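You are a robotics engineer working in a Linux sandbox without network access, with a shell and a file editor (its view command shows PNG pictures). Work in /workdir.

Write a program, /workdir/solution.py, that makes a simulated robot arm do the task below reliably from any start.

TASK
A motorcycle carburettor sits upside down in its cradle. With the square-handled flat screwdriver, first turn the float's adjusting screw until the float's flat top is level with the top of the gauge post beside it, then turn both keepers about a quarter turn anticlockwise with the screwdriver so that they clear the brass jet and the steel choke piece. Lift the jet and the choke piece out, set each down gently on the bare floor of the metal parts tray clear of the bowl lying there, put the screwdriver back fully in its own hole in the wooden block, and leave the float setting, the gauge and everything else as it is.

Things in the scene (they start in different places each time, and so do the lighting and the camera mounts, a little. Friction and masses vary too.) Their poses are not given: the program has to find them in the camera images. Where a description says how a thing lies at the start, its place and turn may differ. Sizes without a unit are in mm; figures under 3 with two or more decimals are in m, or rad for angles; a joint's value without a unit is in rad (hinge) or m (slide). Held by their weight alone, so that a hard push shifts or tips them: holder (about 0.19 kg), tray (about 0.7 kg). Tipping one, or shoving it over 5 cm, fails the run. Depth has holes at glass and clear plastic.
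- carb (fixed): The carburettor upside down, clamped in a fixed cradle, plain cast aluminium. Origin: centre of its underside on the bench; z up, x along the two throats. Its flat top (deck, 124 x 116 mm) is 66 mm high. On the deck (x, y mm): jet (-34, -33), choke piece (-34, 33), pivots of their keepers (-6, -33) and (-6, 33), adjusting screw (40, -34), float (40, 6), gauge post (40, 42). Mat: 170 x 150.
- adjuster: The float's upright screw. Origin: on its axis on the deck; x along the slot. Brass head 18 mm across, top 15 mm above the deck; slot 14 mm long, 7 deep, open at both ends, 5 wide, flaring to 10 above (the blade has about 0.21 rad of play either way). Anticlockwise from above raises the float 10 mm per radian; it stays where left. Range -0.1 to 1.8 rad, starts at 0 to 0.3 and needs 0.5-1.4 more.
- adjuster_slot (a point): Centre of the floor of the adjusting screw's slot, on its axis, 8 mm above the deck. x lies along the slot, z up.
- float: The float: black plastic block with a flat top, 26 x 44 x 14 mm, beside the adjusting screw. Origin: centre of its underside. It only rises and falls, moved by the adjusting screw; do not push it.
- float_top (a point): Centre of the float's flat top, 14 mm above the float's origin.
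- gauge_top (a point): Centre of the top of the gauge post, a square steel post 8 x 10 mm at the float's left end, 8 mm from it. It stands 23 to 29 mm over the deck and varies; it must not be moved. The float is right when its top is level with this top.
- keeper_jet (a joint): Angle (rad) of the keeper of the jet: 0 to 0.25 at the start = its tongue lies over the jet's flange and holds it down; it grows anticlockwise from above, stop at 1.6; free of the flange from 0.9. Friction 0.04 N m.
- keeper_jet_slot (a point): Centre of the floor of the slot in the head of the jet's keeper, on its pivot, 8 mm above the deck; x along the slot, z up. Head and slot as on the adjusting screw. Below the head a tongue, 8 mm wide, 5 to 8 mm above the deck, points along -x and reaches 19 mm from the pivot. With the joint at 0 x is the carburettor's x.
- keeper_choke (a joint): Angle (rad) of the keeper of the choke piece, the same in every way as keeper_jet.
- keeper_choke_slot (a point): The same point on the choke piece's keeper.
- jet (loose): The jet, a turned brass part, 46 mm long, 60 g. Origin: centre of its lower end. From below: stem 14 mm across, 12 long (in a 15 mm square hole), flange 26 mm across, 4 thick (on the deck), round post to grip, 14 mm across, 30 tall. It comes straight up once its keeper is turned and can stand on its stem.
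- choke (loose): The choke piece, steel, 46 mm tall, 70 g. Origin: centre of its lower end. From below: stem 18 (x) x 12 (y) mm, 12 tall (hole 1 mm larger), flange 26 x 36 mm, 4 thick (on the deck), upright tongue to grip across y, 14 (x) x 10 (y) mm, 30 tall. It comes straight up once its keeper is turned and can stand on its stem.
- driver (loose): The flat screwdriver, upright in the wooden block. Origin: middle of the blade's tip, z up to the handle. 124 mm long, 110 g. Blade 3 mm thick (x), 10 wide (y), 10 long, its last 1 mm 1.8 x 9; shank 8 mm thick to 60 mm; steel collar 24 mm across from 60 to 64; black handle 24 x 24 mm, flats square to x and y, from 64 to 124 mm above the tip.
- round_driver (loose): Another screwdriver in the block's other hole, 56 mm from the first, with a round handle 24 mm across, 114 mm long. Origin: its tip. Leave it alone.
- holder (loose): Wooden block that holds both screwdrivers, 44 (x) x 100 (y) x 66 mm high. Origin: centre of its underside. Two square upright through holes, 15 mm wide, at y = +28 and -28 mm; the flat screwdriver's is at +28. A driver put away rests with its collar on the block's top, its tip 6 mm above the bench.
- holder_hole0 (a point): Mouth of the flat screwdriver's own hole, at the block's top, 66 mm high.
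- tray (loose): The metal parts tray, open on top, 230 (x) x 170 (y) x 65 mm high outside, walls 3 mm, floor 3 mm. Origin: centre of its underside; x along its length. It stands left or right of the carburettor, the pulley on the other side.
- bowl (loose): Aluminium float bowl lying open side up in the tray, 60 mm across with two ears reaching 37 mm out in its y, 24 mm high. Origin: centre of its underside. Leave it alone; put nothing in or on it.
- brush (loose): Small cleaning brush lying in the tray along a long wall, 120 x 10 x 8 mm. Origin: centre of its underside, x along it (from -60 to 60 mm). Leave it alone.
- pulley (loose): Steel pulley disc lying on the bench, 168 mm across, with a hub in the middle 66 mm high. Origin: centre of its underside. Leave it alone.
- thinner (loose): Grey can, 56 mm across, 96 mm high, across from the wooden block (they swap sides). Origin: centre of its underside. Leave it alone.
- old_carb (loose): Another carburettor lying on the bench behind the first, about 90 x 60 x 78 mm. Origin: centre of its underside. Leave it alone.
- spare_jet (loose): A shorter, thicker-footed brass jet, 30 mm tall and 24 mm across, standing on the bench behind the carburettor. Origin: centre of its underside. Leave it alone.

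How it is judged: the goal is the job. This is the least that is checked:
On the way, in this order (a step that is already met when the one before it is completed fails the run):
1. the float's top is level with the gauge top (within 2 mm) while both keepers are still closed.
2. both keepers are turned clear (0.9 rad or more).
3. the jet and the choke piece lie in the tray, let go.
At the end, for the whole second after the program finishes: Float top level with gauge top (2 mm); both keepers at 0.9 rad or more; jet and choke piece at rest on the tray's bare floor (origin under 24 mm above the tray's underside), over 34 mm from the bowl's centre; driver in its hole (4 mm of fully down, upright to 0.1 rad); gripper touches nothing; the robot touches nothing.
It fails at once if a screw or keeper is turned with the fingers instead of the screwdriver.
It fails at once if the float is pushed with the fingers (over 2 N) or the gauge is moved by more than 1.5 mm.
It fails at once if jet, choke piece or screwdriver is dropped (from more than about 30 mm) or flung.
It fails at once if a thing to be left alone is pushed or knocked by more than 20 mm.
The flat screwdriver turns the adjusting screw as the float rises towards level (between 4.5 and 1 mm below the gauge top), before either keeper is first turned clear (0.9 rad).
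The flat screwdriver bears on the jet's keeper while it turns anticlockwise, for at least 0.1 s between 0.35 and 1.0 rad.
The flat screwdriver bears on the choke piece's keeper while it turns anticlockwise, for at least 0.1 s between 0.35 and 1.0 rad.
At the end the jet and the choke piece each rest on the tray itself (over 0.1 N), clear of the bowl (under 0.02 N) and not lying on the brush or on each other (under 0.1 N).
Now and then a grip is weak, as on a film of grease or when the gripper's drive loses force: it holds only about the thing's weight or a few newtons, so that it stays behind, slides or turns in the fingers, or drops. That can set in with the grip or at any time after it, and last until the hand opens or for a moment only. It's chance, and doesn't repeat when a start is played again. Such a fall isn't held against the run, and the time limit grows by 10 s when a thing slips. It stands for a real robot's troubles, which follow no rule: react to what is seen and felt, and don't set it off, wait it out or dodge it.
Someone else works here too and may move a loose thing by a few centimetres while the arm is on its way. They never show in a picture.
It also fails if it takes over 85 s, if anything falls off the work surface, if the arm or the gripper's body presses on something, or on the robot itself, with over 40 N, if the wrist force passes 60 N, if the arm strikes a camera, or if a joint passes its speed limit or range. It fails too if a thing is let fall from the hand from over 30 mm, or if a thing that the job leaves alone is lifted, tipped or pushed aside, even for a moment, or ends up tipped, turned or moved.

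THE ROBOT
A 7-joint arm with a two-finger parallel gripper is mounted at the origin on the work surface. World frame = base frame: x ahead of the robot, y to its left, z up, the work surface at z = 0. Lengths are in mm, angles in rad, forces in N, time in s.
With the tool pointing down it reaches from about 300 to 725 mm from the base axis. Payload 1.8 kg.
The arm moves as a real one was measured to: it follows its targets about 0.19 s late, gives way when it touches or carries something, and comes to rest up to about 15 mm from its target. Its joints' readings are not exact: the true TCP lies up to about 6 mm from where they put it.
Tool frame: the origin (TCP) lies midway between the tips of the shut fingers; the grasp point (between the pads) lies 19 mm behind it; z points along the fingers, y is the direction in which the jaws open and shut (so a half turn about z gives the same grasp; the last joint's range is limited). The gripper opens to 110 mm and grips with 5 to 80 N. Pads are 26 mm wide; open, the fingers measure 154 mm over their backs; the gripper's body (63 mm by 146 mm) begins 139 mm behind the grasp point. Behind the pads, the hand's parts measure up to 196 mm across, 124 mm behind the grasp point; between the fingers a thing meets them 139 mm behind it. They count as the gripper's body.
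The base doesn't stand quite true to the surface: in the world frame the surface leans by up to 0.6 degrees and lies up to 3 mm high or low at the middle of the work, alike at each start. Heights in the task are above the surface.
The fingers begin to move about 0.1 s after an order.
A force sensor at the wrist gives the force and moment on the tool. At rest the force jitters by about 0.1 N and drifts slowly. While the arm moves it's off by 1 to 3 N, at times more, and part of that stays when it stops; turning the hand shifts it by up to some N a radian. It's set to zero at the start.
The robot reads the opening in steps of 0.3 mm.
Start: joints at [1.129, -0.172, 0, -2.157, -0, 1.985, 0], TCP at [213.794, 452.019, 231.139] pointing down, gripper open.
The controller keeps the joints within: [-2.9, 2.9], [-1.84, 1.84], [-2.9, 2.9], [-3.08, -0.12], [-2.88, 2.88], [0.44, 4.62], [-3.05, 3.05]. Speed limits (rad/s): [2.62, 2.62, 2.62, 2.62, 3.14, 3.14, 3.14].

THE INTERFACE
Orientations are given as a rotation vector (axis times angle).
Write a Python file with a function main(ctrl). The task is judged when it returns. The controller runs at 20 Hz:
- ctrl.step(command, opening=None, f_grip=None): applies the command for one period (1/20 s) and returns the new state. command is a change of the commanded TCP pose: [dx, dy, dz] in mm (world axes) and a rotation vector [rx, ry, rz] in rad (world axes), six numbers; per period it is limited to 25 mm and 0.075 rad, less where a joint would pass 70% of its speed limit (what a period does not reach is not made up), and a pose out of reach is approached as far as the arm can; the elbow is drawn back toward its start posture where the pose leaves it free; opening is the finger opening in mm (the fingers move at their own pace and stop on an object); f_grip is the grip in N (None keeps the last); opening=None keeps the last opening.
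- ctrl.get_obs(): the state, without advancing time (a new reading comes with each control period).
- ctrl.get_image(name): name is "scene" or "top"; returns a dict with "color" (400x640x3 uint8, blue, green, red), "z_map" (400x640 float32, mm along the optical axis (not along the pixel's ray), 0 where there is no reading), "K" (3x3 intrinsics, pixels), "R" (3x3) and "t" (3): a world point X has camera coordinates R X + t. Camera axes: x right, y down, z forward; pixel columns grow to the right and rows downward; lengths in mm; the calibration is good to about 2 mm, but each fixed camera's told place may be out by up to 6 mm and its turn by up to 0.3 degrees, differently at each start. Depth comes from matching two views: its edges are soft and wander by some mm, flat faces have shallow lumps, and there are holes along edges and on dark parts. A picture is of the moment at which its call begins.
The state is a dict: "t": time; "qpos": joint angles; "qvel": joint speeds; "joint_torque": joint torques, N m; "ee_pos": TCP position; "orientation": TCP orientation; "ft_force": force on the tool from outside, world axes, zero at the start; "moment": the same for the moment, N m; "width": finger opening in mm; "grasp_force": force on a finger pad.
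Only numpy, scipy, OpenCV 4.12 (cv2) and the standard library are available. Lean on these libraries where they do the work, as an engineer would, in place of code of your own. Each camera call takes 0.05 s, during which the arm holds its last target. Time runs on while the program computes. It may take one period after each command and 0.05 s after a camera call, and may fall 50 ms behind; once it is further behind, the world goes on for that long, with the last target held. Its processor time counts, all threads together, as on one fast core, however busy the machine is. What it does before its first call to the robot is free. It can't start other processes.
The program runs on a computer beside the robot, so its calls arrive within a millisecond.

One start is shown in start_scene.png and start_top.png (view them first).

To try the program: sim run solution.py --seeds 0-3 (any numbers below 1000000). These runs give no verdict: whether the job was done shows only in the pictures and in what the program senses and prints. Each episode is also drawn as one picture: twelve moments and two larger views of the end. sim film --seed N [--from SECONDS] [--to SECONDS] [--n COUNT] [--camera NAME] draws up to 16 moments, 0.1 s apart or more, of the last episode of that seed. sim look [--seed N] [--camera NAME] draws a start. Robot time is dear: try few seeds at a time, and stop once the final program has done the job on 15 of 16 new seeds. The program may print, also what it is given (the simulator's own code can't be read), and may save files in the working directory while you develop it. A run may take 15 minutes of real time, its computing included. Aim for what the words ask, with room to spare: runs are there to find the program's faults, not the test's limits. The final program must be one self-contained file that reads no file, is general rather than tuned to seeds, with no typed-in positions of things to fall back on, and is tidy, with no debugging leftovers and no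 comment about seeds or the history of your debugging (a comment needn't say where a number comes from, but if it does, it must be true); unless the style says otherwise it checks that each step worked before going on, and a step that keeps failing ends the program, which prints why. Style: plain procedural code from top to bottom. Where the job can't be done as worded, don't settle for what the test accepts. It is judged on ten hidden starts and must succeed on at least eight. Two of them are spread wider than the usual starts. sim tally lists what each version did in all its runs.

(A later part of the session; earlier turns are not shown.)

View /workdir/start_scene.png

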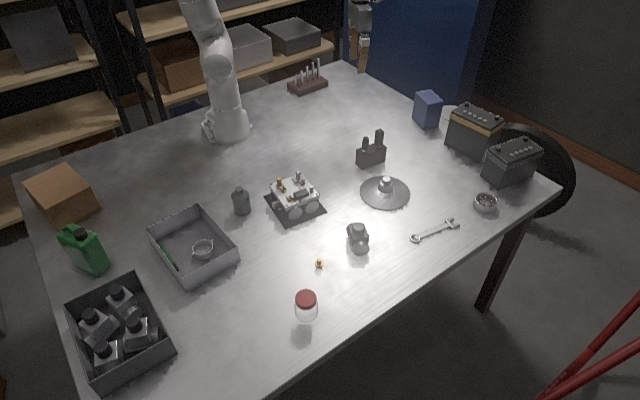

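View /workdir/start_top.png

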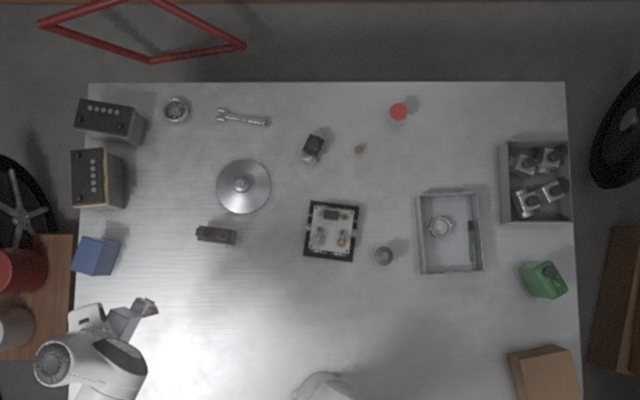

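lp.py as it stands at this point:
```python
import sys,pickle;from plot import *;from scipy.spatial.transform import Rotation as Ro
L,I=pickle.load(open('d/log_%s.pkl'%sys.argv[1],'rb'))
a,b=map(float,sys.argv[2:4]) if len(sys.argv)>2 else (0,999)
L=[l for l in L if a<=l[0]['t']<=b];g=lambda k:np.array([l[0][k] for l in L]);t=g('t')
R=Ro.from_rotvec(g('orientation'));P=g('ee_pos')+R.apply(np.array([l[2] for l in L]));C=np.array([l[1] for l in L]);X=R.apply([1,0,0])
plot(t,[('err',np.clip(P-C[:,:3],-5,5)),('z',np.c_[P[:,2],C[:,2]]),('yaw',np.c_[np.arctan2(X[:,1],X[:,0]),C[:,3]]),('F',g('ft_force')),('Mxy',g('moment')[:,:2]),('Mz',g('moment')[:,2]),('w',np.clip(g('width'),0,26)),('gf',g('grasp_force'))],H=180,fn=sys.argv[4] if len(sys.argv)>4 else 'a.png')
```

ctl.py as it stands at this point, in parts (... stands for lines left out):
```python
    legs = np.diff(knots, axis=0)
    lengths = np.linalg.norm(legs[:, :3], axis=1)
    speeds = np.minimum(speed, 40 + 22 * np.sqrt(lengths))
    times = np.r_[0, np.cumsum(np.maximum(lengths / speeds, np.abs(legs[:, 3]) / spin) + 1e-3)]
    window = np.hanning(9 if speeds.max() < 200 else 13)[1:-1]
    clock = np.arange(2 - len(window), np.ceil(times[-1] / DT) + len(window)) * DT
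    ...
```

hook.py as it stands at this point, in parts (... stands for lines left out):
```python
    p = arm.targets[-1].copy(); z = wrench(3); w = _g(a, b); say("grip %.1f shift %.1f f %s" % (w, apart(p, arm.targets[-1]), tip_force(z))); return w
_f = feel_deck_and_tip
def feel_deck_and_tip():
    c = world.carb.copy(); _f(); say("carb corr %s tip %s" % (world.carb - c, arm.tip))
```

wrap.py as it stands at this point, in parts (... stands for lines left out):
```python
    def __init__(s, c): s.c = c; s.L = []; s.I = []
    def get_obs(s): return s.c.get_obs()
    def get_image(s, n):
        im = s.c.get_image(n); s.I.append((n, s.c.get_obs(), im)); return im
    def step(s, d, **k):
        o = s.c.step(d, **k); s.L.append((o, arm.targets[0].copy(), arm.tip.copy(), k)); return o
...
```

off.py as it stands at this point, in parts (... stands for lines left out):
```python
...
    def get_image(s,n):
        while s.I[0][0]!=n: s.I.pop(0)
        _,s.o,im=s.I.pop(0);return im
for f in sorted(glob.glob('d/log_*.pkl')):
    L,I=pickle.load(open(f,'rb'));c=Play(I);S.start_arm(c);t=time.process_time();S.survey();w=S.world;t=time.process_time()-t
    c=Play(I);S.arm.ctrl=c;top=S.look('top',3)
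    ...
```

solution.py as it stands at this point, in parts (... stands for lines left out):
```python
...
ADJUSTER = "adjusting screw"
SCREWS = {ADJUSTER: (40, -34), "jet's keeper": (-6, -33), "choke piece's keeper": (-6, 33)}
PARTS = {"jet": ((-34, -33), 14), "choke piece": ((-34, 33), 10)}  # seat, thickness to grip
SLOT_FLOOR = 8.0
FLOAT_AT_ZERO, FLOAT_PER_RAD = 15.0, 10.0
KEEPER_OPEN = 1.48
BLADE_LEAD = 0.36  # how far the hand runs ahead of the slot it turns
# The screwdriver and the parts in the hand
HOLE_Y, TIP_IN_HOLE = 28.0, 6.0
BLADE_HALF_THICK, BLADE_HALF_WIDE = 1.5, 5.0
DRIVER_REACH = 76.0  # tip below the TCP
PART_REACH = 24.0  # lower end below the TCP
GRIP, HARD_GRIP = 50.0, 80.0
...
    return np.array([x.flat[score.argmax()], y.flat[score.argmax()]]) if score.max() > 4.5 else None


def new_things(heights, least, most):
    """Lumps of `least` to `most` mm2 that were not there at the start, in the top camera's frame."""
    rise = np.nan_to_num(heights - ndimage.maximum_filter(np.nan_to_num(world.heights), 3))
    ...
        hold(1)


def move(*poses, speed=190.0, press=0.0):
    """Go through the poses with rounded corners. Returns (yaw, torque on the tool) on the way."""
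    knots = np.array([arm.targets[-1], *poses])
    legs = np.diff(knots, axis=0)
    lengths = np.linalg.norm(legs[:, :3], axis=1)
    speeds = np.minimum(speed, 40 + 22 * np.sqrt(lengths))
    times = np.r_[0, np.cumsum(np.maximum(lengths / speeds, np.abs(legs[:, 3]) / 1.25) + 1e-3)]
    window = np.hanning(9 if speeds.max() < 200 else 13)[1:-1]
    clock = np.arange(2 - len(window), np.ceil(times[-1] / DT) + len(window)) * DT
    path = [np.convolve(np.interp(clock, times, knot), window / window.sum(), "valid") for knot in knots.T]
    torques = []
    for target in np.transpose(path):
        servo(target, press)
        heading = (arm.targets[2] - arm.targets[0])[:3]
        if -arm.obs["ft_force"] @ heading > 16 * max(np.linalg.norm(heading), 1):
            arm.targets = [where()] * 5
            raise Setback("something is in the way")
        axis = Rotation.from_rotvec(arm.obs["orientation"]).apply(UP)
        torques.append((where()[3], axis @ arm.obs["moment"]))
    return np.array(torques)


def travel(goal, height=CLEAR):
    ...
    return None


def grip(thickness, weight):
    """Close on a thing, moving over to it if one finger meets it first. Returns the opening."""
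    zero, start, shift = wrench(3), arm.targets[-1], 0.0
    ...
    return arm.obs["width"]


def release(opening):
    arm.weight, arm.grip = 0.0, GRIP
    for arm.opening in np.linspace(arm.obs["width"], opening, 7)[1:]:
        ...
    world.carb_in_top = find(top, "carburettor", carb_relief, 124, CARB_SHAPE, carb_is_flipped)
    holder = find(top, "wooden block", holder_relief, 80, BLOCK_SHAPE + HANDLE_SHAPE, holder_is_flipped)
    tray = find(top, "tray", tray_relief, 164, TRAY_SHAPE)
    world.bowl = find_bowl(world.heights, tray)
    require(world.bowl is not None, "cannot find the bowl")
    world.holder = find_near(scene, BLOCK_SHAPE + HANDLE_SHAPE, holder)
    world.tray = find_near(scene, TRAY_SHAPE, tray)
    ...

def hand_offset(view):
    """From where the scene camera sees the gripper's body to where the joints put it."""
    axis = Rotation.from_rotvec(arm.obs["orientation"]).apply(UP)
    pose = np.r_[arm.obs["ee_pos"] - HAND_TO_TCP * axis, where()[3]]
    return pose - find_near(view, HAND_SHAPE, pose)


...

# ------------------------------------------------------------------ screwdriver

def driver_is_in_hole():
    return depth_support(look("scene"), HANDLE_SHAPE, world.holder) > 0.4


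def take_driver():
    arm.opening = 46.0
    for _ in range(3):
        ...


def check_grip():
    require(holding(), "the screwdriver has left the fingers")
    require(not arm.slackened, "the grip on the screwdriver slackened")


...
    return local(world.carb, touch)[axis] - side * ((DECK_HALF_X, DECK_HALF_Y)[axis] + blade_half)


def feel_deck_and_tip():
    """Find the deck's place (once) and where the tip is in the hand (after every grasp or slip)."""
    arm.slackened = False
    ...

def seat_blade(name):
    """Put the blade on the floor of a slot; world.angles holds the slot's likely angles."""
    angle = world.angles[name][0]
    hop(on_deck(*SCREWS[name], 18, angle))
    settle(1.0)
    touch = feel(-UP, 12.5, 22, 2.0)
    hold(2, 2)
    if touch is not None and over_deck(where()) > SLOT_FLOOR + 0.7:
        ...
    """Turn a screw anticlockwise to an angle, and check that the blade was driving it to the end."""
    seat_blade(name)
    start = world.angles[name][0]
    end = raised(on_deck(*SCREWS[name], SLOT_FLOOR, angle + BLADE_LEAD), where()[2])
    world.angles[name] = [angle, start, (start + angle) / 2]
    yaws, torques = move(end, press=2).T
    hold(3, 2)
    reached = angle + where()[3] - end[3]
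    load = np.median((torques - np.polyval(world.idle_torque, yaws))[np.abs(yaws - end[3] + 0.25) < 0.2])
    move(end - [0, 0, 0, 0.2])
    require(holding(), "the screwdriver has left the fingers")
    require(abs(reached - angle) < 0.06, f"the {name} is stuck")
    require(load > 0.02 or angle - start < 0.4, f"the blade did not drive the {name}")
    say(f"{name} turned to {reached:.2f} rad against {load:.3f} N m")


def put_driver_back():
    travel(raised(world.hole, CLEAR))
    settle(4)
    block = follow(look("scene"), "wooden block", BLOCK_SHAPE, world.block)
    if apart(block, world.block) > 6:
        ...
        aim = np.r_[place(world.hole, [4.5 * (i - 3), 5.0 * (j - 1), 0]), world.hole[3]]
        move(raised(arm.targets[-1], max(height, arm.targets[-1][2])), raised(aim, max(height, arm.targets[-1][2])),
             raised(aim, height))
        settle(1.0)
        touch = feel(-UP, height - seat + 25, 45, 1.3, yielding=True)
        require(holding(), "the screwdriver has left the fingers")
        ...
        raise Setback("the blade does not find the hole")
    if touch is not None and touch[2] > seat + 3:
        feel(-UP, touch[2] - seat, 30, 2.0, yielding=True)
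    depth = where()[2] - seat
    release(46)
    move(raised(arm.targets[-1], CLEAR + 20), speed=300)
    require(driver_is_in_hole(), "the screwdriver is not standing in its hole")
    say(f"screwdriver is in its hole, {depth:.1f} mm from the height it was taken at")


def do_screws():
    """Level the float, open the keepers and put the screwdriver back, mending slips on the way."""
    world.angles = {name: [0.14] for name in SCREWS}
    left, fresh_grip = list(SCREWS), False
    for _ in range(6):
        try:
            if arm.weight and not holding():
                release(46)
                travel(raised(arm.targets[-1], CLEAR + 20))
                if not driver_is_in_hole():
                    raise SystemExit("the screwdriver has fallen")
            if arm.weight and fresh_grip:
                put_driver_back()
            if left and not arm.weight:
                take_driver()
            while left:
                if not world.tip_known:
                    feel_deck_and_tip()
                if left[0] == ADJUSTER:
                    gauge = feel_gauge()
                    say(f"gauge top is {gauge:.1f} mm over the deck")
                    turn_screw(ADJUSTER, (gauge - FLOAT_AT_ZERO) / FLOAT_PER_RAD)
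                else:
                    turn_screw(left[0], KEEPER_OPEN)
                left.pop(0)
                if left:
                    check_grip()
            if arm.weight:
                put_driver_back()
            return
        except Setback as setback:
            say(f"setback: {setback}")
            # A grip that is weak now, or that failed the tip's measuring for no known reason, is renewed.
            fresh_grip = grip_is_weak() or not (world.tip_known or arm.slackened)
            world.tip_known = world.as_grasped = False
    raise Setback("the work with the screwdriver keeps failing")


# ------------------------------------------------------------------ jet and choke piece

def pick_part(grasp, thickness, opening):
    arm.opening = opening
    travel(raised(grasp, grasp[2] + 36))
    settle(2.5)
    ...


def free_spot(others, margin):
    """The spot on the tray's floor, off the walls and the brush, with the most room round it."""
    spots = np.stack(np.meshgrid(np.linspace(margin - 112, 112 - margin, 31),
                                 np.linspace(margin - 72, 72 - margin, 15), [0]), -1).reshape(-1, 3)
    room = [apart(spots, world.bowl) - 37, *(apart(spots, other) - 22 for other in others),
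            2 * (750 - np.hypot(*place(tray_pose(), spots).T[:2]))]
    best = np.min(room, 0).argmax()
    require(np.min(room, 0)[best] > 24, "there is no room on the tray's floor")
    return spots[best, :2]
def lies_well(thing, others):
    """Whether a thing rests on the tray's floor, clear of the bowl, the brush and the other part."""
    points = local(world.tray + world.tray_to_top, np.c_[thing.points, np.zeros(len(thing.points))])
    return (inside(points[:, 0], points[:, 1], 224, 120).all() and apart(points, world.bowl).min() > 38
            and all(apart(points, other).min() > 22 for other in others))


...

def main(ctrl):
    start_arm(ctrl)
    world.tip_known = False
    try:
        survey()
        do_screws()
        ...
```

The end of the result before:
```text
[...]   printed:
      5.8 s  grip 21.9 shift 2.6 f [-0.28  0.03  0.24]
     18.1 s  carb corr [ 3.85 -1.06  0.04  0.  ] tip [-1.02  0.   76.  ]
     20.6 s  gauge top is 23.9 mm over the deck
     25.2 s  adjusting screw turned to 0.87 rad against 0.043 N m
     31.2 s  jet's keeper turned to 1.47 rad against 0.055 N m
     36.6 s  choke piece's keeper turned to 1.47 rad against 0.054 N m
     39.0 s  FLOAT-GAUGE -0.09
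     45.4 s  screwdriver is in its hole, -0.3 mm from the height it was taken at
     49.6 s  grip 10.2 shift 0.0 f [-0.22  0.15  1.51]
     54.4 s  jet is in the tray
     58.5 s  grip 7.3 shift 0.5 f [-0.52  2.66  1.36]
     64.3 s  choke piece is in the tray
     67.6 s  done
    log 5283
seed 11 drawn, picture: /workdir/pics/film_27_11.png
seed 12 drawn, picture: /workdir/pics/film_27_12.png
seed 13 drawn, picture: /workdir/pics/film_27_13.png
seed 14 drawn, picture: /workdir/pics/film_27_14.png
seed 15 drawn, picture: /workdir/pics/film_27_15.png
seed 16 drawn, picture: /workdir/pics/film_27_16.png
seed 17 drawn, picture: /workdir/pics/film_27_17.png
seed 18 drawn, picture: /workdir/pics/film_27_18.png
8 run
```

```bash
cd /workdir; python3 lp.py 4888 0 35 a.png; python3 lp.py 4888 35 71 b.png
```

View /workdir/a.png

View /workdir/b.png

View /workdir/pics/film_27_13.png

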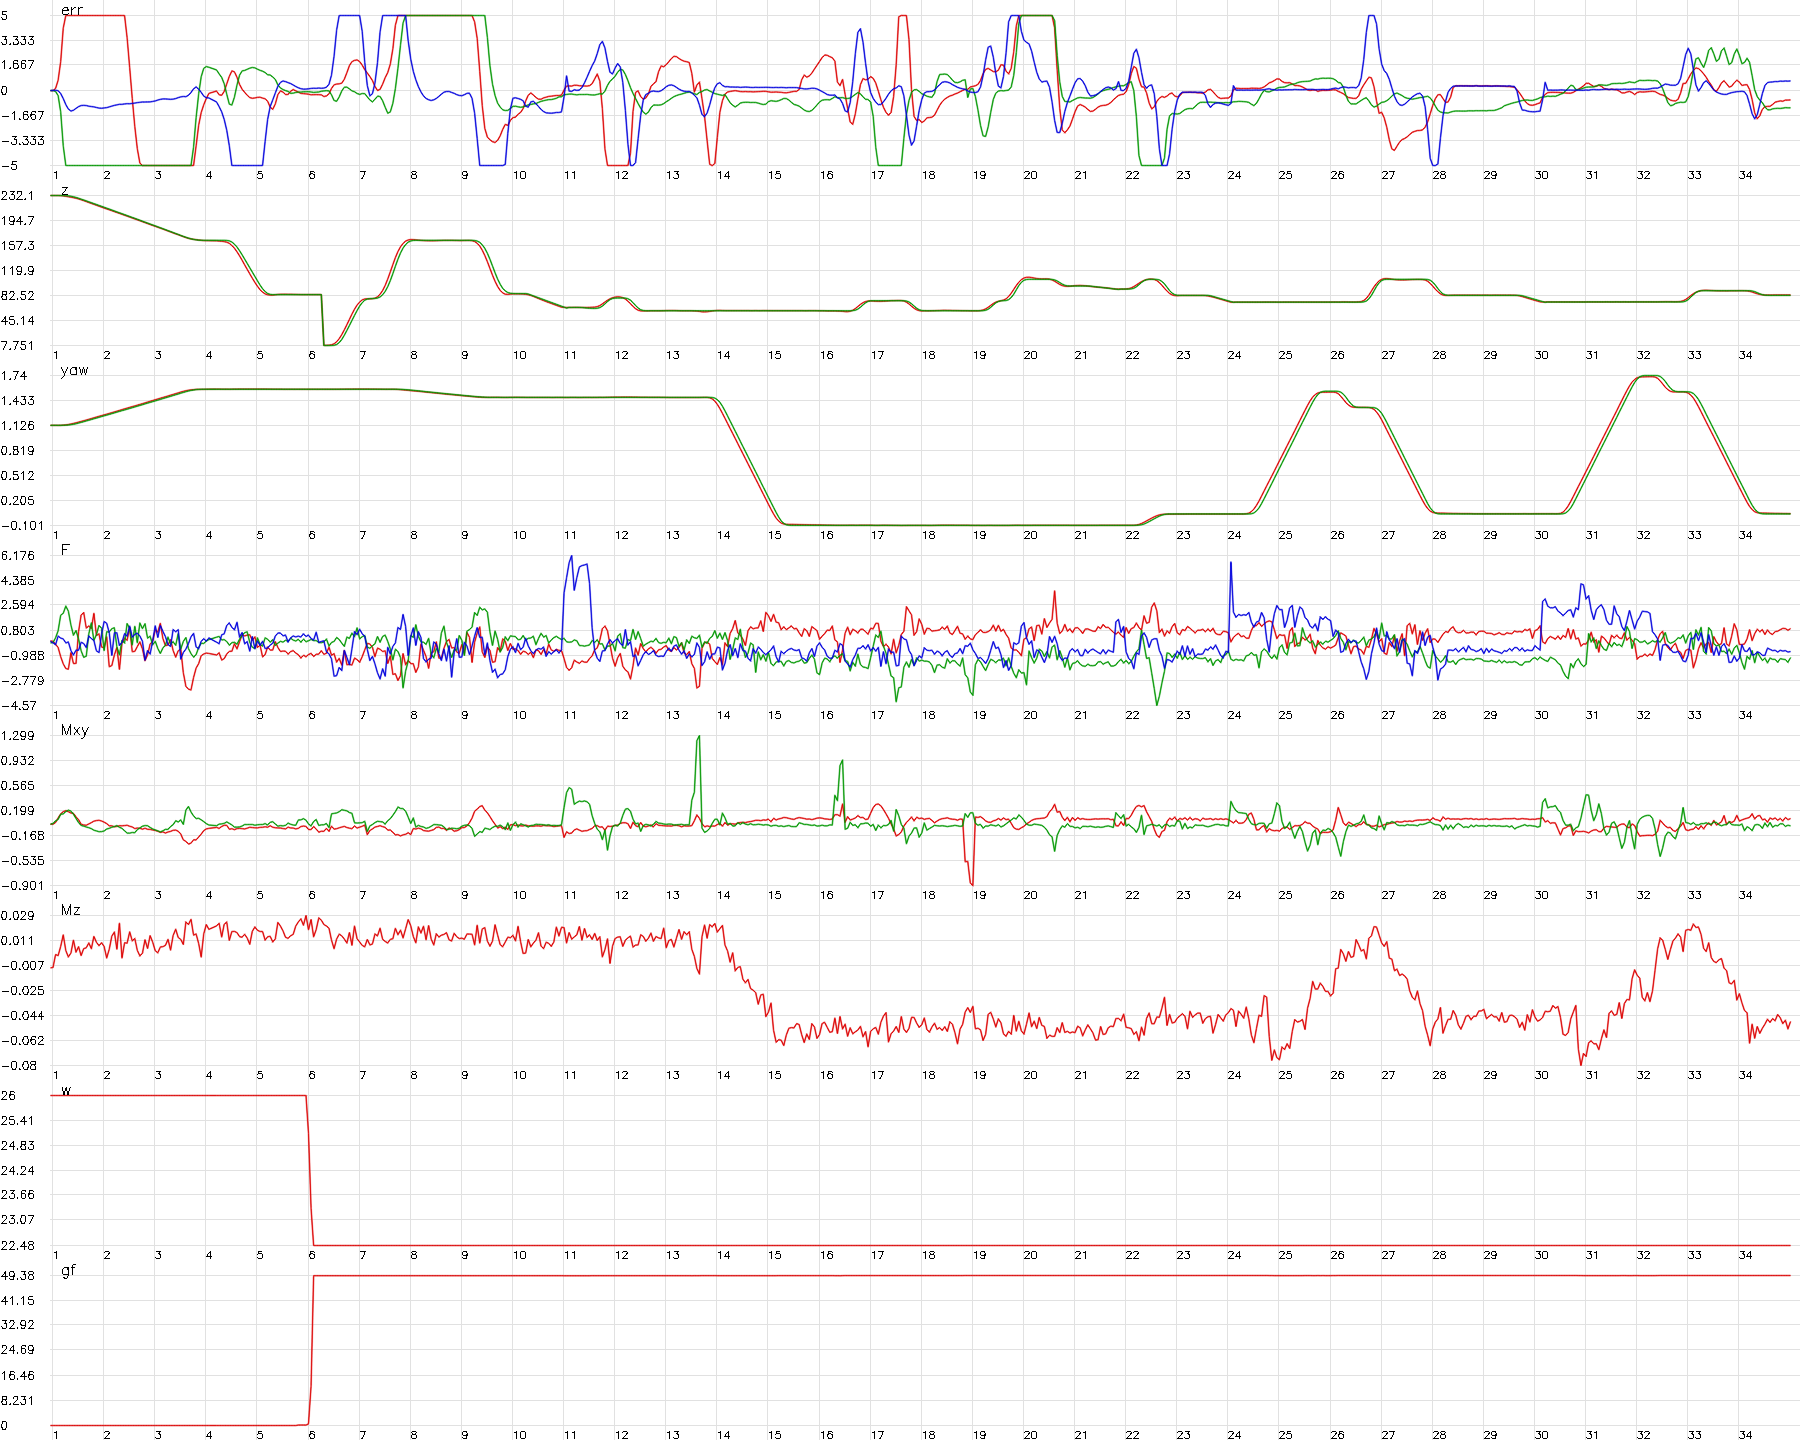

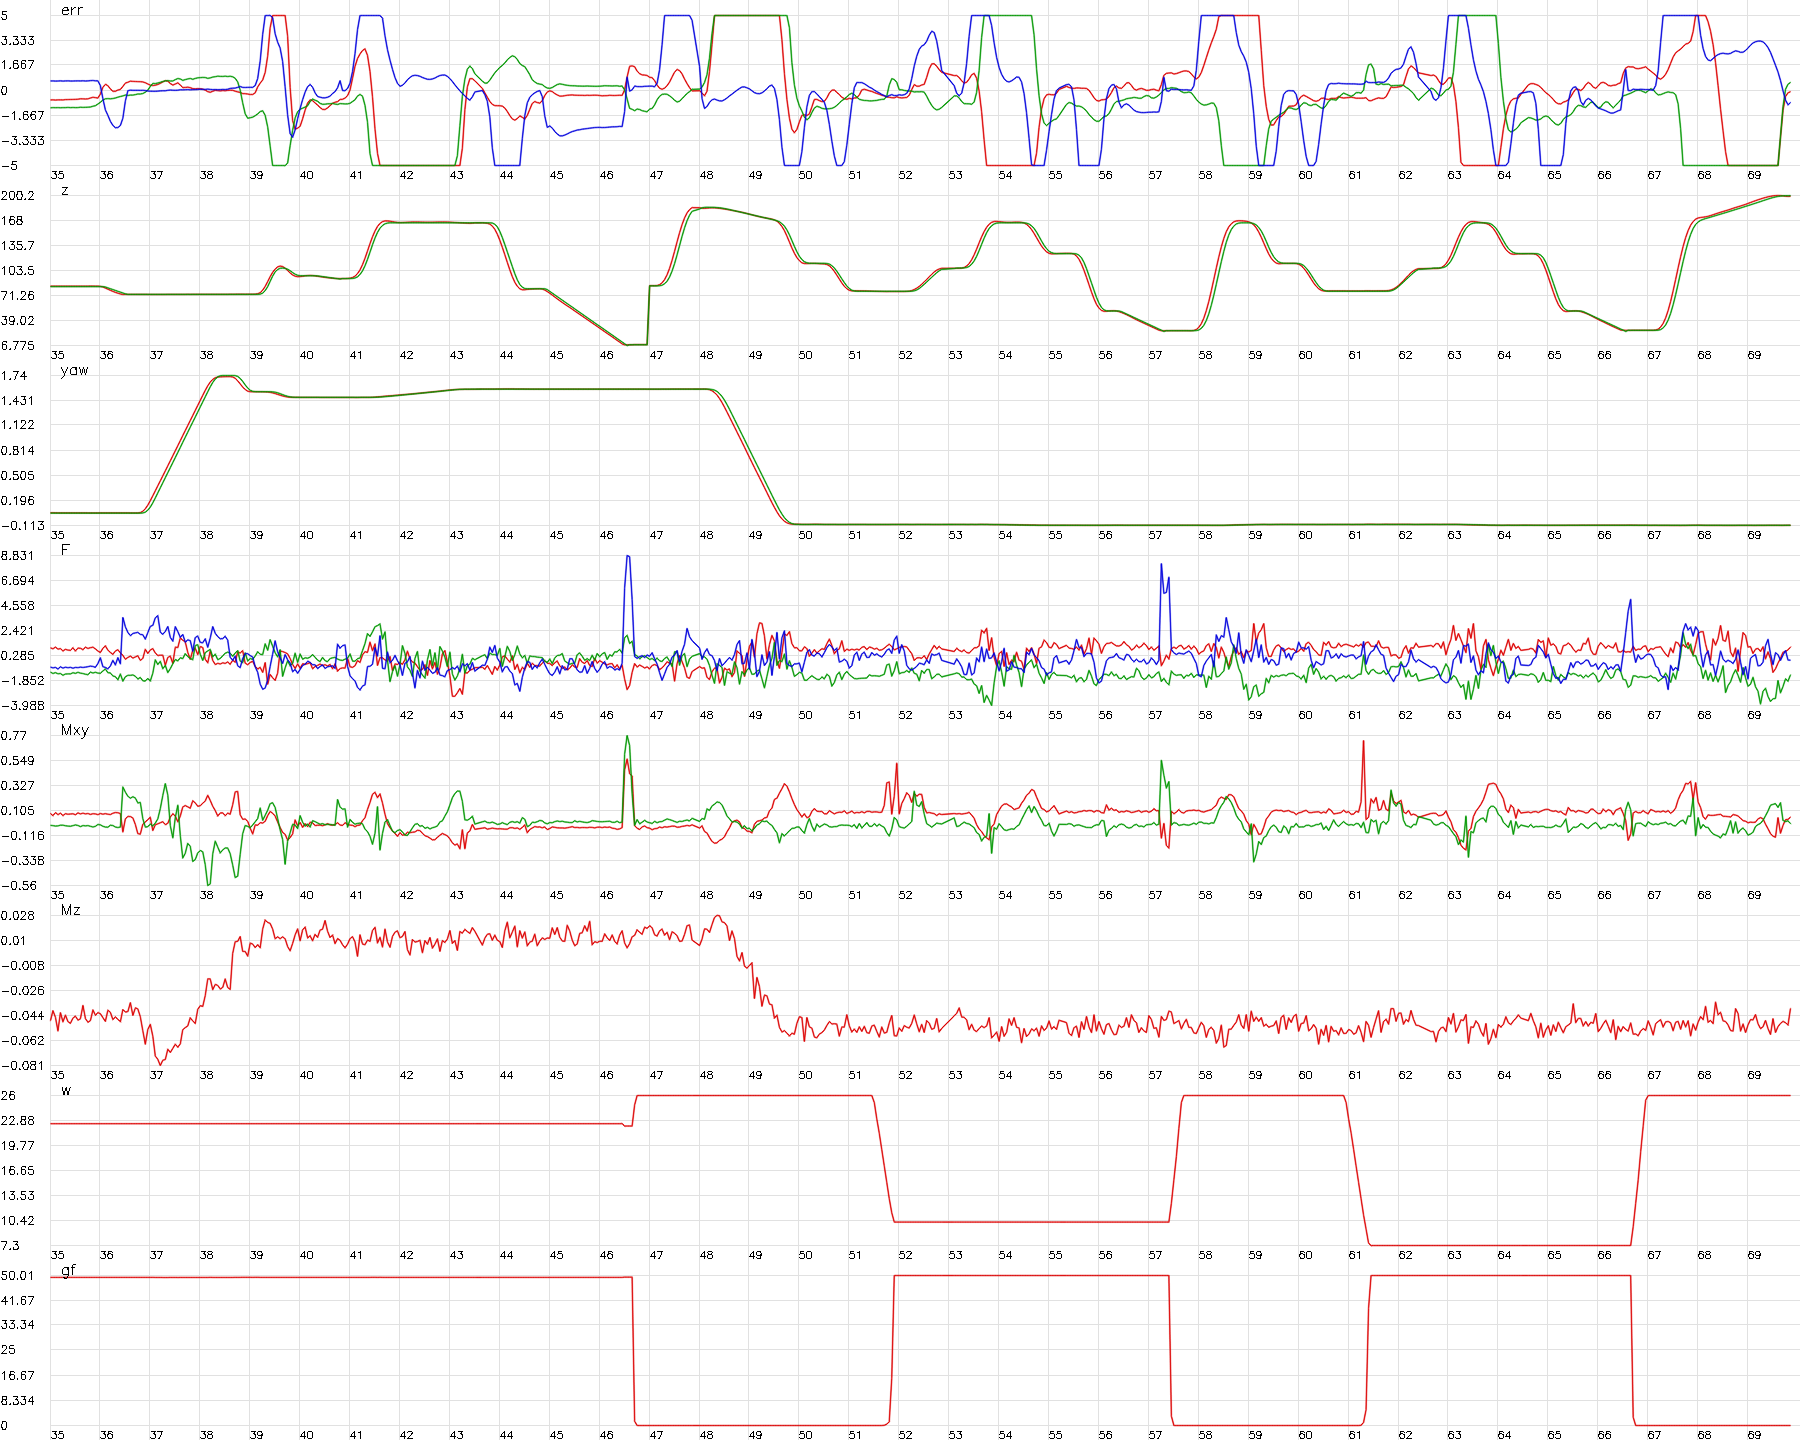

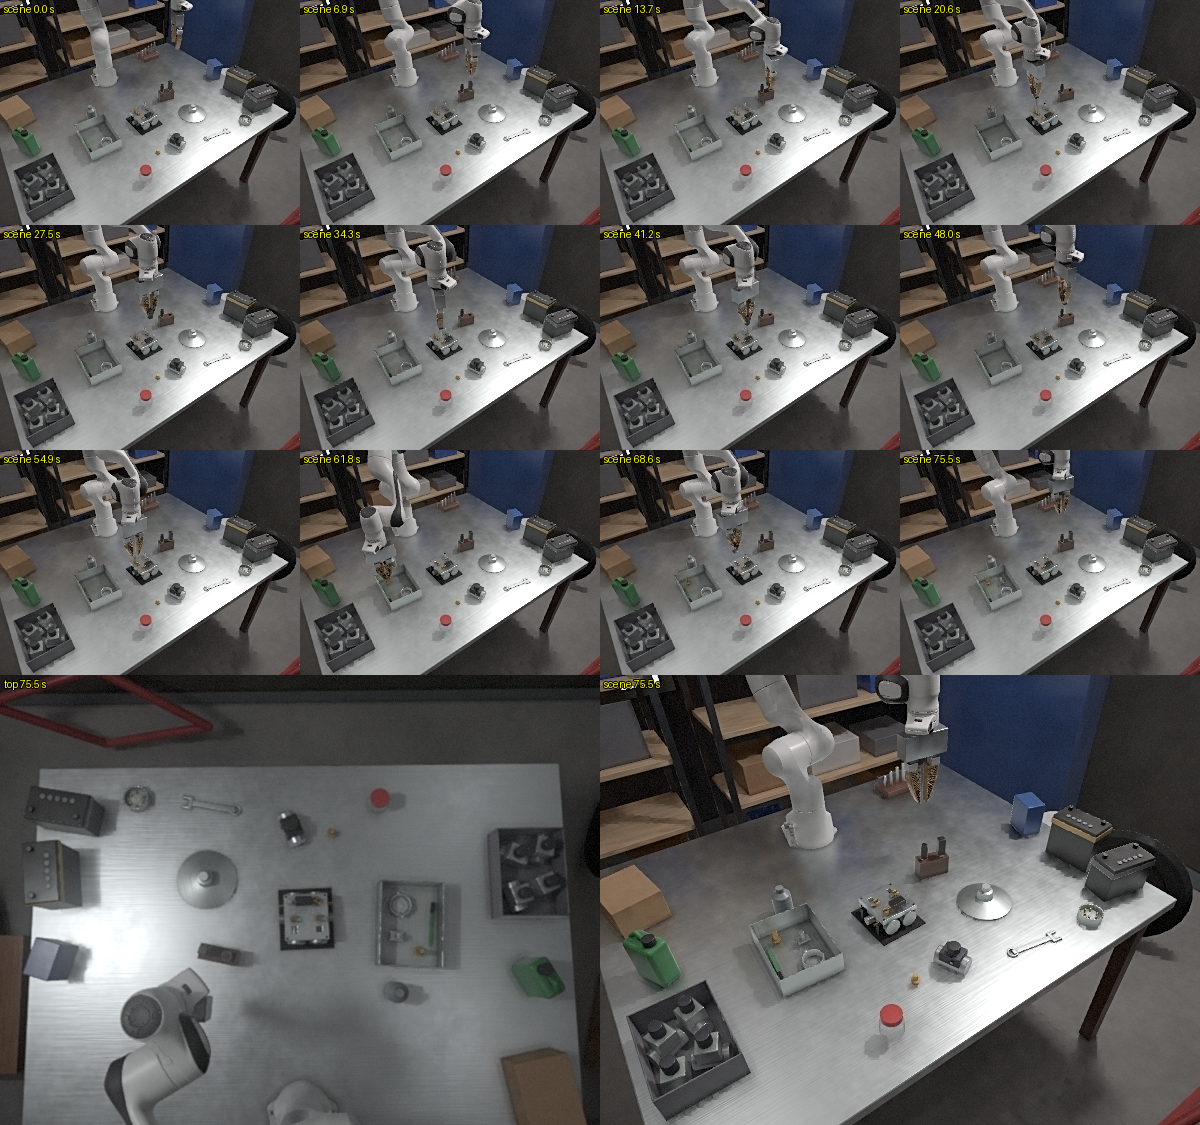

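```bash
cd /workdir; python3 - <<'E'
s=open('solution.py').read()
def rep(a,b,n=1):
    global s
    assert s.count(a)>=1,a
    s=s.replace(a,b)
# move: general record and spin rate
rep('''def move(*poses, speed=190.0, press=0.0):
    """Go through the poses with rounded corners. Returns (yaw, torque on the tool) on the way."""''','''def move(*poses, speed=190.0, spin=1.25, press=0.0):
    """Go through the poses with rounded corners. Returns the poses and wrenches on the way."""''')
rep("np.abs(legs[:, 3]) / 1.25","np.abs(legs[:, 3]) / spin")
rep('''    torques = []
    for target''','''    passed, torques = [], []
    for target''')
rep('''        axis = Rotation.from_rotvec(arm.obs["orientation"]).apply(UP)
        torques.append((where()[3], axis @ arm.obs["moment"]))
    return np.array(torques)
''','''        passed.append(where())
        torques.append(Rotation.from_rotvec(arm.obs["orientation"]).apply(UP) @ arm.obs["moment"])
    return np.array(passed), np.array(torques)
''')
rep("Returns the poses and wrenches on the way.","Returns the poses passed and the torques about the tool.")
a=s.index("def grip(thickness");b=s.index("def release")
s=s[:a]+'''def close_fingers(thickness):
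    """Close on a thing, moving over to it if one finger meets it first."""
    zero, start, shift = wrench(3), arm.targets[-1], 0.0
    jaws = turn(start[3])[:, 1]
    for arm.opening in np.arange(arm.obs["width"] - 2, thickness - 6, -2.0):
        push = tip_force(zero) @ jaws
        if not shift and abs(push) > 0.25:
            shift = np.sign(push) * np.clip((arm.obs["width"] - thickness) / 2, 0.01, 8)
        servo(start + np.r_[shift * jaws, 0])
    arm.opening = 0.0
    hold(4)


def grip(thickness, weight):
    """Take hold of a thing, afresh if the pads do not press. Returns the opening."""
    opening = arm.obs["width"]
    close_fingers(thickness)
    for _ in range(2):
        if arm.obs["width"] > 2.5 and grip_is_weak():
            say("the grip is weak: gripping afresh")
            release(opening)
            close_fingers(thickness)
    arm.weight, arm.slackened = weight, False
    return arm.obs["width"]


'''+s[b:]
a=s.index("def take_driver");b=s.index("def hop")
s=s[:a]+'''def reach_for_driver():
    """Bring the open fingers round the handle."""
    arm.opening = 46.0
    for _ in range(3):
        hover = at(world.holder + world.scene_to_robot, 0, HOLE_Y, 160, QUARTER)
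        travel(hover)
        settle(4)
        view = look("scene")
        world.holder = follow(view, "wooden block", BLOCK_SHAPE + HANDLE_SHAPE, world.holder)
        world.scene_to_robot = hand_offset(view)
        grasp = at(world.holder + world.scene_to_robot, 0, HOLE_Y, TIP_IN_HOLE + DRIVER_REACH, QUARTER)
        if apart(grasp, hover) < 25:
            break
    if not world.carb_felt:
        world.carb = world.carb_in_top - world.scene_to_top + world.scene_to_robot
    world.block = refine(view, BLOCK_SHAPE, world.holder, False)
    move(raised(grasp, grasp[2] + 72), grasp, speed=130)


def draw_driver():
    """Grip the handle and pull the screwdriver out of its hole."""
    settle(1.5)
    if not 19 < grip(24, 1.1) < 26:
        release(46)
        raise Setback("the fingers did not close on the handle")
    set_tip([0, 0, DRIVER_REACH])
    world.hole, world.as_grasped, world.tip_known = where(), True, False
    move(raised(world.hole, world.hole[2] + 70), speed=150)
    check_grip()


def check_grip():
    require(holding(), "the screwdriver has left the fingers")
    require(not arm.slackened, "the grip on the screwdriver slackened")


def feel_deck():
    """Touch the deck, for its height or the tip's place along the hand, and try the grip by pressing."""
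    arm.slackened = False
    start = 16 if world.as_grasped else 45
    height = CLEAR if apart(where(), world.carb) > 100 else world.carb[2] + DECK + 55
    travel(on_deck(*BARE_DECK, start, QUARTER + ROCK), height)
    settle(4)
    touch = feel(-UP, start + 22, 28, 1.1)
    require(touch is not None, "the blade did not feel the deck")
    world.as_grasped &= abs(over_deck(touch)) < 12
    if world.as_grasped and not world.carb_felt:
        world.carb[2] += np.clip(over_deck(touch), -6, 6)
    set_tip(arm.tip + over_deck(touch) * UP)
    move(arm.targets[-1] - [0, 0, 1.5, 0], press=1)
    check_grip()
    require(over_deck(where()) > -0.6, "the screwdriver gives way in the fingers")


def feel_edge(axis, side):
    """Touch one of the deck's edges from outside; returns the tip's pose."""
    settle(3)
    touch = feel(-side * turn(world.carb[3])[:, axis], 30, 25, 0.8)
    check_grip()
    require(touch is not None, "the blade did not feel the deck's edge")
    return touch


def rock_on_edge():
    """Rock the blade's flat on the deck's near edge; returns the tip's pose as it lies flat.

    At that moment the contact jumps from one end of the blade to the other, and the torque with it.
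    """
    zero = wrench(3)
    x = local(world.carb, feel_edge(0, -1))[0] + 3
    move(on_deck(x, 0, -5, QUARTER + ROCK))
    poses, torques = move(on_deck(x, 0, -5, QUARTER - ROCK), spin=0.6)
    check_grip()
    pushes = np.linalg.norm((np.array(arm.wrenches[-len(poses):]) - zero)[:, 3:5], axis=1) / (SENSOR_TO_TCP + arm.tip[2])
    levers = (torques + zero[5]) / pushes.clip(1e-3)
    sums = np.cumsum(levers - levers.mean())[:-1]
    jump = np.abs(sums).argmax()
    print(levers, pushes*1000, poses[:,3]-world.carb[3]-QUARTER, local(world.carb,poses)[:,0], sep="\\n")
    return poses[jump:jump + 2].mean(0)


def feel_carb_and_tip():
    """Find the deck's place (once) and how the blade sits in the hand (after every grasp or slip).

    The blade's flat is on the hand's axis whatever the grasp, so it finds the deck's edges; the
    narrow side then tells how far the tip is off that axis along the pads.
    """
    feel_deck()
    outside, yaw = -DECK_HALF_X - 17, QUARTER + ROCK
    move(on_deck(*BARE_DECK, 14, yaw), on_deck(outside - 2, 0, 14, yaw), on_deck(outside, 0, -5, yaw))
    flat = rock_on_edge()
    world.twist = flat[3] - on_deck(0, 0, 0, QUARTER)[3]
    if not world.carb_felt:
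        world.carb[:3] = place(world.carb, [local(world.carb, flat)[0] + DECK_HALF_X + BLADE_HALF_THICK, 0, 0])
    poses, torques = move(on_deck(outside, 0, -5, QUARTER - ROCK), on_deck(outside, 0, -5))
    steady = np.abs(poses[:, 3] - poses[-1, 3] - 0.66) < 0.55
    world.idle_torque = np.polyfit(poses[steady, 3], torques[steady], 1)
    touch = feel_edge(0, -1)
    offset = -(local(world.carb, touch)[0] + DECK_HALF_X + BLADE_HALF_WIDE) * np.cos(touch[3] - world.carb[3])
    set_tip(arm.tip + [offset, 0, 0])
    if world.as_grasped:
        world.hole[:3] += pointing_down(world.hole[3]).apply([offset, 0, 0])
    if not world.carb_felt:
        side = world.free_side
        y = side * (DECK_HALF_Y + 17)
        move(on_deck(outside + 4, 0, -5), on_deck(outside + 4, 0, 10), on_deck(outside + 8, y, 10),
             on_deck(-40, y, 10), on_deck(-40, y, -5))
        y = local(world.carb, feel_edge(1, side))[1]
        world.carb[:3] = place(world.carb, [0, y - side * (DECK_HALF_Y + BLADE_HALF_THICK), 0])
    x, y, z = local(world.carb, arm.targets[-1])
    move(at(world.carb, 1.05 * x, 1.05 * y, z))
    world.carb_felt = world.tip_known = True
    world.as_grasped = False


'''+s[b:]
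rep("SLOT_FLOOR = 8.0\n","SLOT_FLOOR = 8.0\n")
rep("DRIVER_REACH = 76.0","ROCK = 0.25  # half the swing when the blade is rocked on an edge\nDRIVER_REACH = 76.0")
rep('''    angle = world.angles[name][0]
    hop(on_deck(*SCREWS[name], 18, angle))
    settle(1.0)''','''    angle = world.angles[name][0] + world.twist
    hop(on_deck(*SCREWS[name], 18, angle))
    settle(1.6)''')
rep("angle + BLADE_LEAD)","angle + world.twist + BLADE_LEAD)")
rep('''    yaws, torques = move(end, press=2).T
''','''    poses, torques = move(end, press=2)
''')
rep('''    load = np.median((torques - np.polyval(world.idle_torque, yaws))[np.abs(yaws - end[3] + 0.25) < 0.2])''','''    late = np.abs(poses[:, 3] - min(end[3] - 0.25, on_deck(0, 0, 0, 1.2)[3])) < 0.2
    load = np.median(torques[late] - np.polyval(world.idle_torque, poses[late, 3])) if late.any() else 0.0''')
rep('''    require(holding(), "the screwdriver has left the fingers")
    require(abs(reached - angle) < 0.06''','''    require(holding(), "the screwdriver has left the fingers")
    require(abs(reached - angle) < 0.1''')
rep('''def put_driver_back():
''','''def put_driver_back():
    """Stand the screwdriver in its hole, trying round about if the blade misses, and let go."""
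''')
rep('''        settle(1.0)
        touch = feel(-UP, height - seat''','''        settle(1.3)
        touch = feel(-UP, height - seat''')
rep('''    depth = where()[2] - seat
    release(46)
    move(raised(arm.targets[-1], CLEAR + 20), speed=300)
    require(driver_is_in_hole(), "the screwdriver is not standing in its hole")
    say(f"screwdriver is in its hole, {depth:.1f} mm from the height it was taken at")
''','''    say(f"screwdriver put back, {where()[2] - seat:.1f} mm from the height it was taken at")
    world.hole[:2] = where()[:2]
    release(46)
''')
rep('''def driver_is_in_hole():
    return depth_support''','''def driver_is_in_hole():
    """Lift the open hand out of the way and look."""
    move(raised(arm.targets[-1], max(arm.targets[-1][2], CLEAR + 10)), speed=300)
    return depth_support''')
a=s.index("def do_screws");b=s.index("# ------------------------------------------------------------------ jet")
s=s[:a]+'''def do_screws():
    """Level the float, open the keepers and put the screwdriver back, mending slips on the way."""
    world.angles, world.tip_known = {name: [0.14] for name in SCREWS}, False
    left, fresh_grip = list(SCREWS), False
    for _ in range(6):
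        if arm.weight and not holding():
            release(46)
            require(driver_is_in_hole(), "the screwdriver has fallen, and this program cannot stand it up again")
        try:
            if left and not arm.weight:
                reach_for_driver()
                draw_driver()
            elif left and fresh_grip:
                put_driver_back()
                move(world.hole + [0, 0, DRIVER_REACH, 0])
                draw_driver()
            while left:
                if not world.tip_known:
                    feel_carb_and_tip()
                if left[0] == ADJUSTER:
                    gauge = feel_gauge()
                    say(f"gauge top is {gauge:.1f} mm over the deck")
                    turn_screw(ADJUSTER, (gauge - FLOAT_AT_ZERO) / FLOAT_PER_RAD)
                else:
                    turn_screw(left[0], KEEPER_OPEN)
                left.pop(0)
                if left:
                    check_grip()
            if arm.weight:
                put_driver_back()
        except Setback as setback:
            say(f"setback: {setback}")
            # A grip that is weak now, or that failed the tip's measuring for no known reason, is renewed.
            fresh_grip = grip_is_weak() or not (world.tip_known or arm.slackened)
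            world.tip_known = world.as_grasped = False
        else:
            require(driver_is_in_hole(), "the screwdriver is not standing in its hole")
            return
    raise Setback("the work with the screwdriver keeps failing")


'''+s[b:]
rep("    world.tip_known = False\n    try:","    try:")
rep('''def new_things(''','''def find_brush(view, tray):
    """Points along the brush in the tray's frame: it lies along the wall where the floor is greenest."""
    x, y = np.meshgrid(np.arange(-100, 101, 4.0), np.r_[-78:-39:2, 40:79:2])
    pixels = project(view, place(tray, np.dstack([x, y, np.full_like(x, 10)])))[0].astype(np.float32)
    blue, green, red = np.moveaxis(cv2.remap(view["color"], pixels, None, cv2.INTER_LINEAR), -1, 0)
    row = ((green - np.maximum(blue, red)) / (green + 10)).mean(1).argmax()
    return np.c_[x[row], y[row]]


def new_things(''')
rep('''    world.bowl = find_bowl(world.heights, tray)
''','''    tray[2] = world.plane @ [*tray[:2], 1]
    world.bowl, world.brush = find_bowl(world.heights, tray), find_brush(top, tray)
''')
rep('''off the walls and the brush, with''','''off the walls, with''')
rep('''np.linspace(margin - 72, 72 - margin, 15)''','''np.linspace(margin - 74, 74 - margin, 15)''')
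rep('''    room = [apart(spots, world.bowl) - 37, *(apart(spots, other) - 22 for other in others),
''','''    room = [apart(spots, world.bowl) - 37, *(apart(spots, other) - 22 for other in others),
            apart(spots[:, None], world.brush).min(1) - 5,
''')
rep('''inside(points[:, 0], points[:, 1], 224, 120).all() and apart(points, world.bowl).min() > 38
            and''','''inside(points[:, 0], points[:, 1], 224, 164).all() and apart(points, world.bowl).min() > 38
            and apart(points[:, None], world.brush).min() > 7
            and''')
open('solution.py','w').write(s)
h=open('hook.py').read().replace('feel_deck_and_tip','feel_carb_and_tip').replace('tip %s" % (world.carb - c, arm.tip)','tip %s twist %.3f" % (world.carb - c, arm.tip, world.twist)')
h+='''
_sb = seat_blade
def seat_blade(name):
    _sb(name); say("  seat %s" % (local(world.carb, where())[:2] - SCREWS[name]))
'''
open('hook.py','w').write(h)
w=open('wrap.py').read().replace("s.I.append((n, s.c.get_obs(), im))","s.I.append((n, s.c.get_obs(), im)) if len(s.I) < 32 else 0")
open('wrap.py','w').write(w)
E
cat > off2.py <<'E'
exec(open('off.py').read().split('for f in')[0])
S.say=lambda t:None
rng=np.random.default_rng(0)
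for f in sorted(glob.glob('d/log_*.pkl')):
    try: L,I=pickle.load(open(f,'rb'))
    except Exception: continue
    S.start_arm(Play(I));S.survey();w=S.world;r=[]
    for k,sh,p in ((5,S.BLOCK_SHAPE+S.HANDLE_SHAPE,w.holder),(7,S.BLOCK_SHAPE,w.holder),(5,S.TRAY_SHAPE,w.tray)):
        if len(I)<k+2: continue
        S.arm.ctrl=Play(I[k:]);v=S.look('scene');e=[]
        for j in range(5):
            a=rng.uniform(0,6.3);d=rng.uniform(15,60);q=S.follow(v,'x',sh,p+[d*np.cos(a),d*np.sin(a),0,rng.uniform(-.3,.3)*(j%2)])
            e.append([np.linalg.norm(S.place(q,[0,28,66])[:2]-S.place(p,[0,28,66])[:2]),abs(q[2]-p[2]),abs(q[3]-p[3])])
        r.append(np.max(e,0))
    print(f[6:10],'brush',w.brush[0,1],*r)
E
python3 off2.py; cat solution.py hook.py wrap.py > dev.py; sim run dev.py --seeds 15,10,18
```

```text
1798 brush -66.0 [1.93 0.7  0.05] [2.52 2.22 0.06] [0.91 0.73 0.  ]
1982 brush -68.0 [1.72 0.63 0.05] [1.51 0.72 0.04] [1.02 1.49 0.02]
3311 brush -66.0 [4.52 0.72 0.09] [7.53 0.29 0.15] [0.53 0.46 0.01]
3416 brush -70.0 [1.66 1.35 0.05] [2.93 0.96 0.09] [0.39 1.45 0.01]
3701 brush -72.0 [0.39 1.3  0.01] [1.94 0.97 0.04] [0.66 0.41 0.01]
3737 brush -72.0 [4.57 0.68 0.14] [0.46 1.41 0.01]
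3809 brush -68.0 [4.15 2.23 0.14] [2.1  2.96 0.02] [0.51 3.03 0.01]
3959 brush -78.0 [1.37 0.45 0.03] [0.96 0.55 0.01] [0.85 0.63 0.01]
4024 brush -64.0 [0.73 0.68 0.02] [1.23 2.08 0.04] [0.46 1.26 0.01]
4037 brush -70.0 [2.69 3.   0.09] [4.66 2.42 0.11] [0.64 0.78 0.01]
4122 brush -70.0 [4.76 2.28 0.17] [1.99 1.59 0.06] [0.65 0.49 0.02]
4269 brush -68.0 [4.68 1.26 0.12] [0.56 1.08 0.01]
4888 brush -68.0 [1.61 2.14 0.04] [3.92 1.28 0.04] [0.67 0.81 0.01]
4969 brush -74.0 [1.75 0.85 0.01] [0.95 0.77 0.04] [0.7  0.92 0.01]
5072 brush -70.0 [0.74 1.06 0.01] [1.05 1.25 0.01] [3.23 4.28 0.01]
5283 brush -66.0 [0.79 0.31 0.02] [1.11 0.32 0.01] [0.39 1.96 0.01]
5576 brush -72.0 [5.14 1.69 0.07] [0.98 1.11 0.02] [1.19 2.3  0.01]
6447 brush -70.0 [2.35 2.19 0.03] [1.92 1.74 0.04] [0.68 1.63 0.02]
seed 15: ran (68.72 s, 0.82 s of it while the program computed)
  peaks (forces smoothed over 0.04 s; joint_speed as a share of its limit): {'wrist_N': 10.45, 'joint_speed': 0.64}
  printed:
      6.3 s  grip 22.5 shift 0.0 f [ 0.05 -0.16 -0.02]
    [ -4.06  -0.61   1.22  -2.13  -4.44 -15.57 -17.46 -10.62  -3.97  -6.73  -1.05   6.97  -3.58  -3.59   0.2    8.22  -1.78   0.39   3.62  10.54   8.6
       1.38   8.01]
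    [1.23 1.19 1.21 1.24 1.01 0.77 0.59 0.41 0.55 0.43 0.06 0.06 0.07 0.07 0.1  0.12 0.05 0.05 0.06 0.06 0.08 0.09 0.09]
    [ 0.25  0.25  0.25  0.25  0.24  0.22  0.2   0.18  0.15  0.12  0.09  0.06  0.03 -0.   -0.03 -0.06 -0.09 -0.12 -0.15 -0.18 -0.2  -0.22 -0.23]
    [-62.79 -62.81 -62.8  -62.78 -62.75 -62.62 -62.45 -62.22 -61.89 -61.61 -61.41 -61.23 -61.05 -60.83 -60.63 -60.52 -60.52 -60.51 -60.51 -60.41 -60.3
     -60.26 -60.28]
     20.3 s  carb corr [ 1.8  -1.99 -2.9   0.  ] tip [-7.71  0.   76.  ] twist 0.102
     22.8 s  gauge top is 27.8 mm over the deck
     24.8 s    seat [ 0.2  -0.13]
     27.0 s  adjusting screw turned to 1.27 rad against 0.051 N m
     29.7 s    seat [ 0.41 -1.02]
     32.1 s  jet's keeper turned to 1.46 rad against 0.044 N m
     35.0 s    seat [ 0.74 -0.26]
     37.4 s  choke piece's keeper turned to 1.46 rad against 0.049 N m
     39.4 s  FLOAT-GAUGE 2.00
     45.1 s  screwdriver put back, -0.2 mm from the height it was taken at
     50.6 s  grip 10.2 shift 0.6 f [-0.01 -0.01  0.17]
     56.3 s  jet is in the tray
     60.4 s  grip 5.5 shift 1.6 f [-0.02  0.08 -0.15]
     63.3 s  setback with the choke piece: it fell on the way
     66.5 s  choke piece is in the tray
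     67.3 s  done
    log 4888
seed 10: ran (70.16 s, 0.81 s of it while the program computed)
  peaks (forces smoothed over 0.04 s; joint_speed as a share of its limit): {'wrist_N': 10.24, 'joint_speed': 0.55}
  printed:
      6.4 s  grip 23.1 shift 0.0 f [ 0.16 -0.22 -0.19]
    [  6.92  12.17   7.92   6.23   5.37   0.15   2.1    4.98   2.18  -7.22  -2.66  -2.3   -5.32  -7.61  -8.1   -9.83 -10.88  -7.2   -6.68  -6.93  -2.48
      -9.74 -13.97]
    [1.15 1.16 1.19 1.05 0.83 0.7  0.64 0.61 0.48 0.27 0.09 0.01 0.05 0.13 0.13 0.07 0.08 0.09 0.09 0.13 0.11 0.08 0.07]
    [ 0.25  0.25  0.25  0.25  0.24  0.22  0.2   0.18  0.15  0.12  0.09  0.06  0.03 -0.   -0.03 -0.06 -0.09 -0.12 -0.15 -0.18 -0.2  -0.22 -0.23]
    [-63.21 -63.19 -63.19 -63.21 -63.19 -63.1  -62.95 -62.75 -62.55 -62.38 -62.21 -62.   -61.79 -61.64 -61.6  -61.58 -61.59 -61.51 -61.36 -61.23 -61.19
     -61.18 -61.2 ]
     19.7 s  carb corr [ 0.76 -1.7  -1.38  0.  ] tip [-4.67  0.   76.  ] twist 0.132
     22.5 s  gauge top is 24.4 mm over the deck
     24.6 s    seat [ 0.13 -0.21]
     26.5 s  adjusting screw turned to 0.93 rad against 0.061 N m
     28.9 s    seat [-0.12 -0.69]
     31.3 s  jet's keeper turned to 1.46 rad against 0.067 N m
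     34.2 s    seat [ 0.15 -0.43]
     36.6 s  choke piece's keeper turned to 1.46 rad against 0.067 N m
     38.9 s  FLOAT-GAUGE 2.17
     44.1 s  screwdriver put back, -0.2 mm from the height it was taken at
     49.6 s  grip 10.2 shift 0.6 f [-0.21  0.11  1.64]
     55.5 s  jet is in the tray
     59.8 s  grip 7.6 shift 0.5 f [-0.07  0.96  1.39]
     65.4 s  choke piece is in the tray
     68.8 s  done
    log 6447
seed 18: ran (69.53 s, 0.93 s of it while the program computed)
  peaks (forces smoothed over 0.04 s; joint_speed as a share of its limit): {'wrist_N': 10.02, 'joint_speed': 0.5}
  printed:
      5.9 s  the grip is weak: gripping afresh
      7.2 s  grip 21.6 shift 0.0 f [ 0.18 -0.02  0.01]
    [ 1.39  2.95 -0.19  0.38 -8.68 -9.78 -9.5   1.38  5.21  2.92  5.31  8.02  8.23  7.51  0.75 -2.29 -4.31 -2.61 -1.44  0.06 -2.05  2.43 -1.08]
    [1.58 1.59 1.63 1.49 1.26 0.98 0.93 0.94 0.86 0.81 0.66 0.47 0.41 1.02 1.74 2.07 2.33 2.62 2.89 3.1  3.32 3.44 3.52]
    [ 0.25  0.25  0.25  0.25  0.24  0.22  0.2   0.17  0.14  0.12  0.09  0.06  0.03 -0.   -0.03 -0.06 -0.09 -0.12 -0.15 -0.18 -0.2  -0.22 -0.23]
    [-60.48 -60.48 -60.49 -60.49 -60.48 -60.45 -60.34 -60.19 -60.06 -59.89 -59.75 -59.62 -59.47 -59.41 -59.41 -59.41 -59.39 -59.42 -59.42 -59.43 -59.43
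     -59.44 -59.43]
     20.3 s  carb corr [ 3.09 -1.38  0.1   0.  ] tip [-2.16  0.   76.  ] twist 0.187
     22.8 s  gauge top is 23.9 mm over the deck
     24.9 s    seat [ 0.44 -0.36]
     26.8 s  adjusting screw turned to 0.88 rad against 0.046 N m
     29.3 s    seat [ 0.13 -0.84]
     31.6 s  jet's keeper turned to 1.47 rad against 0.049 N m
     34.4 s    seat [0.51 0.16]
     36.7 s  choke piece's keeper turned to 1.47 rad against 0.052 N m
     38.9 s  FLOAT-GAUGE 1.88
     43.9 s  screwdriver put back, -0.2 mm from the height it was taken at
     49.5 s  grip 7.3 shift 0.6 f [-0.04  1.03  1.02]
     54.8 s  jet is in the tray
     59.0 s  grip 5.5 shift 0.5 f [-0.29  1.26  0.63]
     64.7 s  choke piece is in the tray
     68.1 s  done
    log 5283
seed 10 drawn, picture: /workdir/pics/film_30_10.png
seed 15 drawn, picture: /workdir/pics/film_30_15.png
seed 18 drawn, picture: /workdir/pics/film_30_18.png
3 run
```

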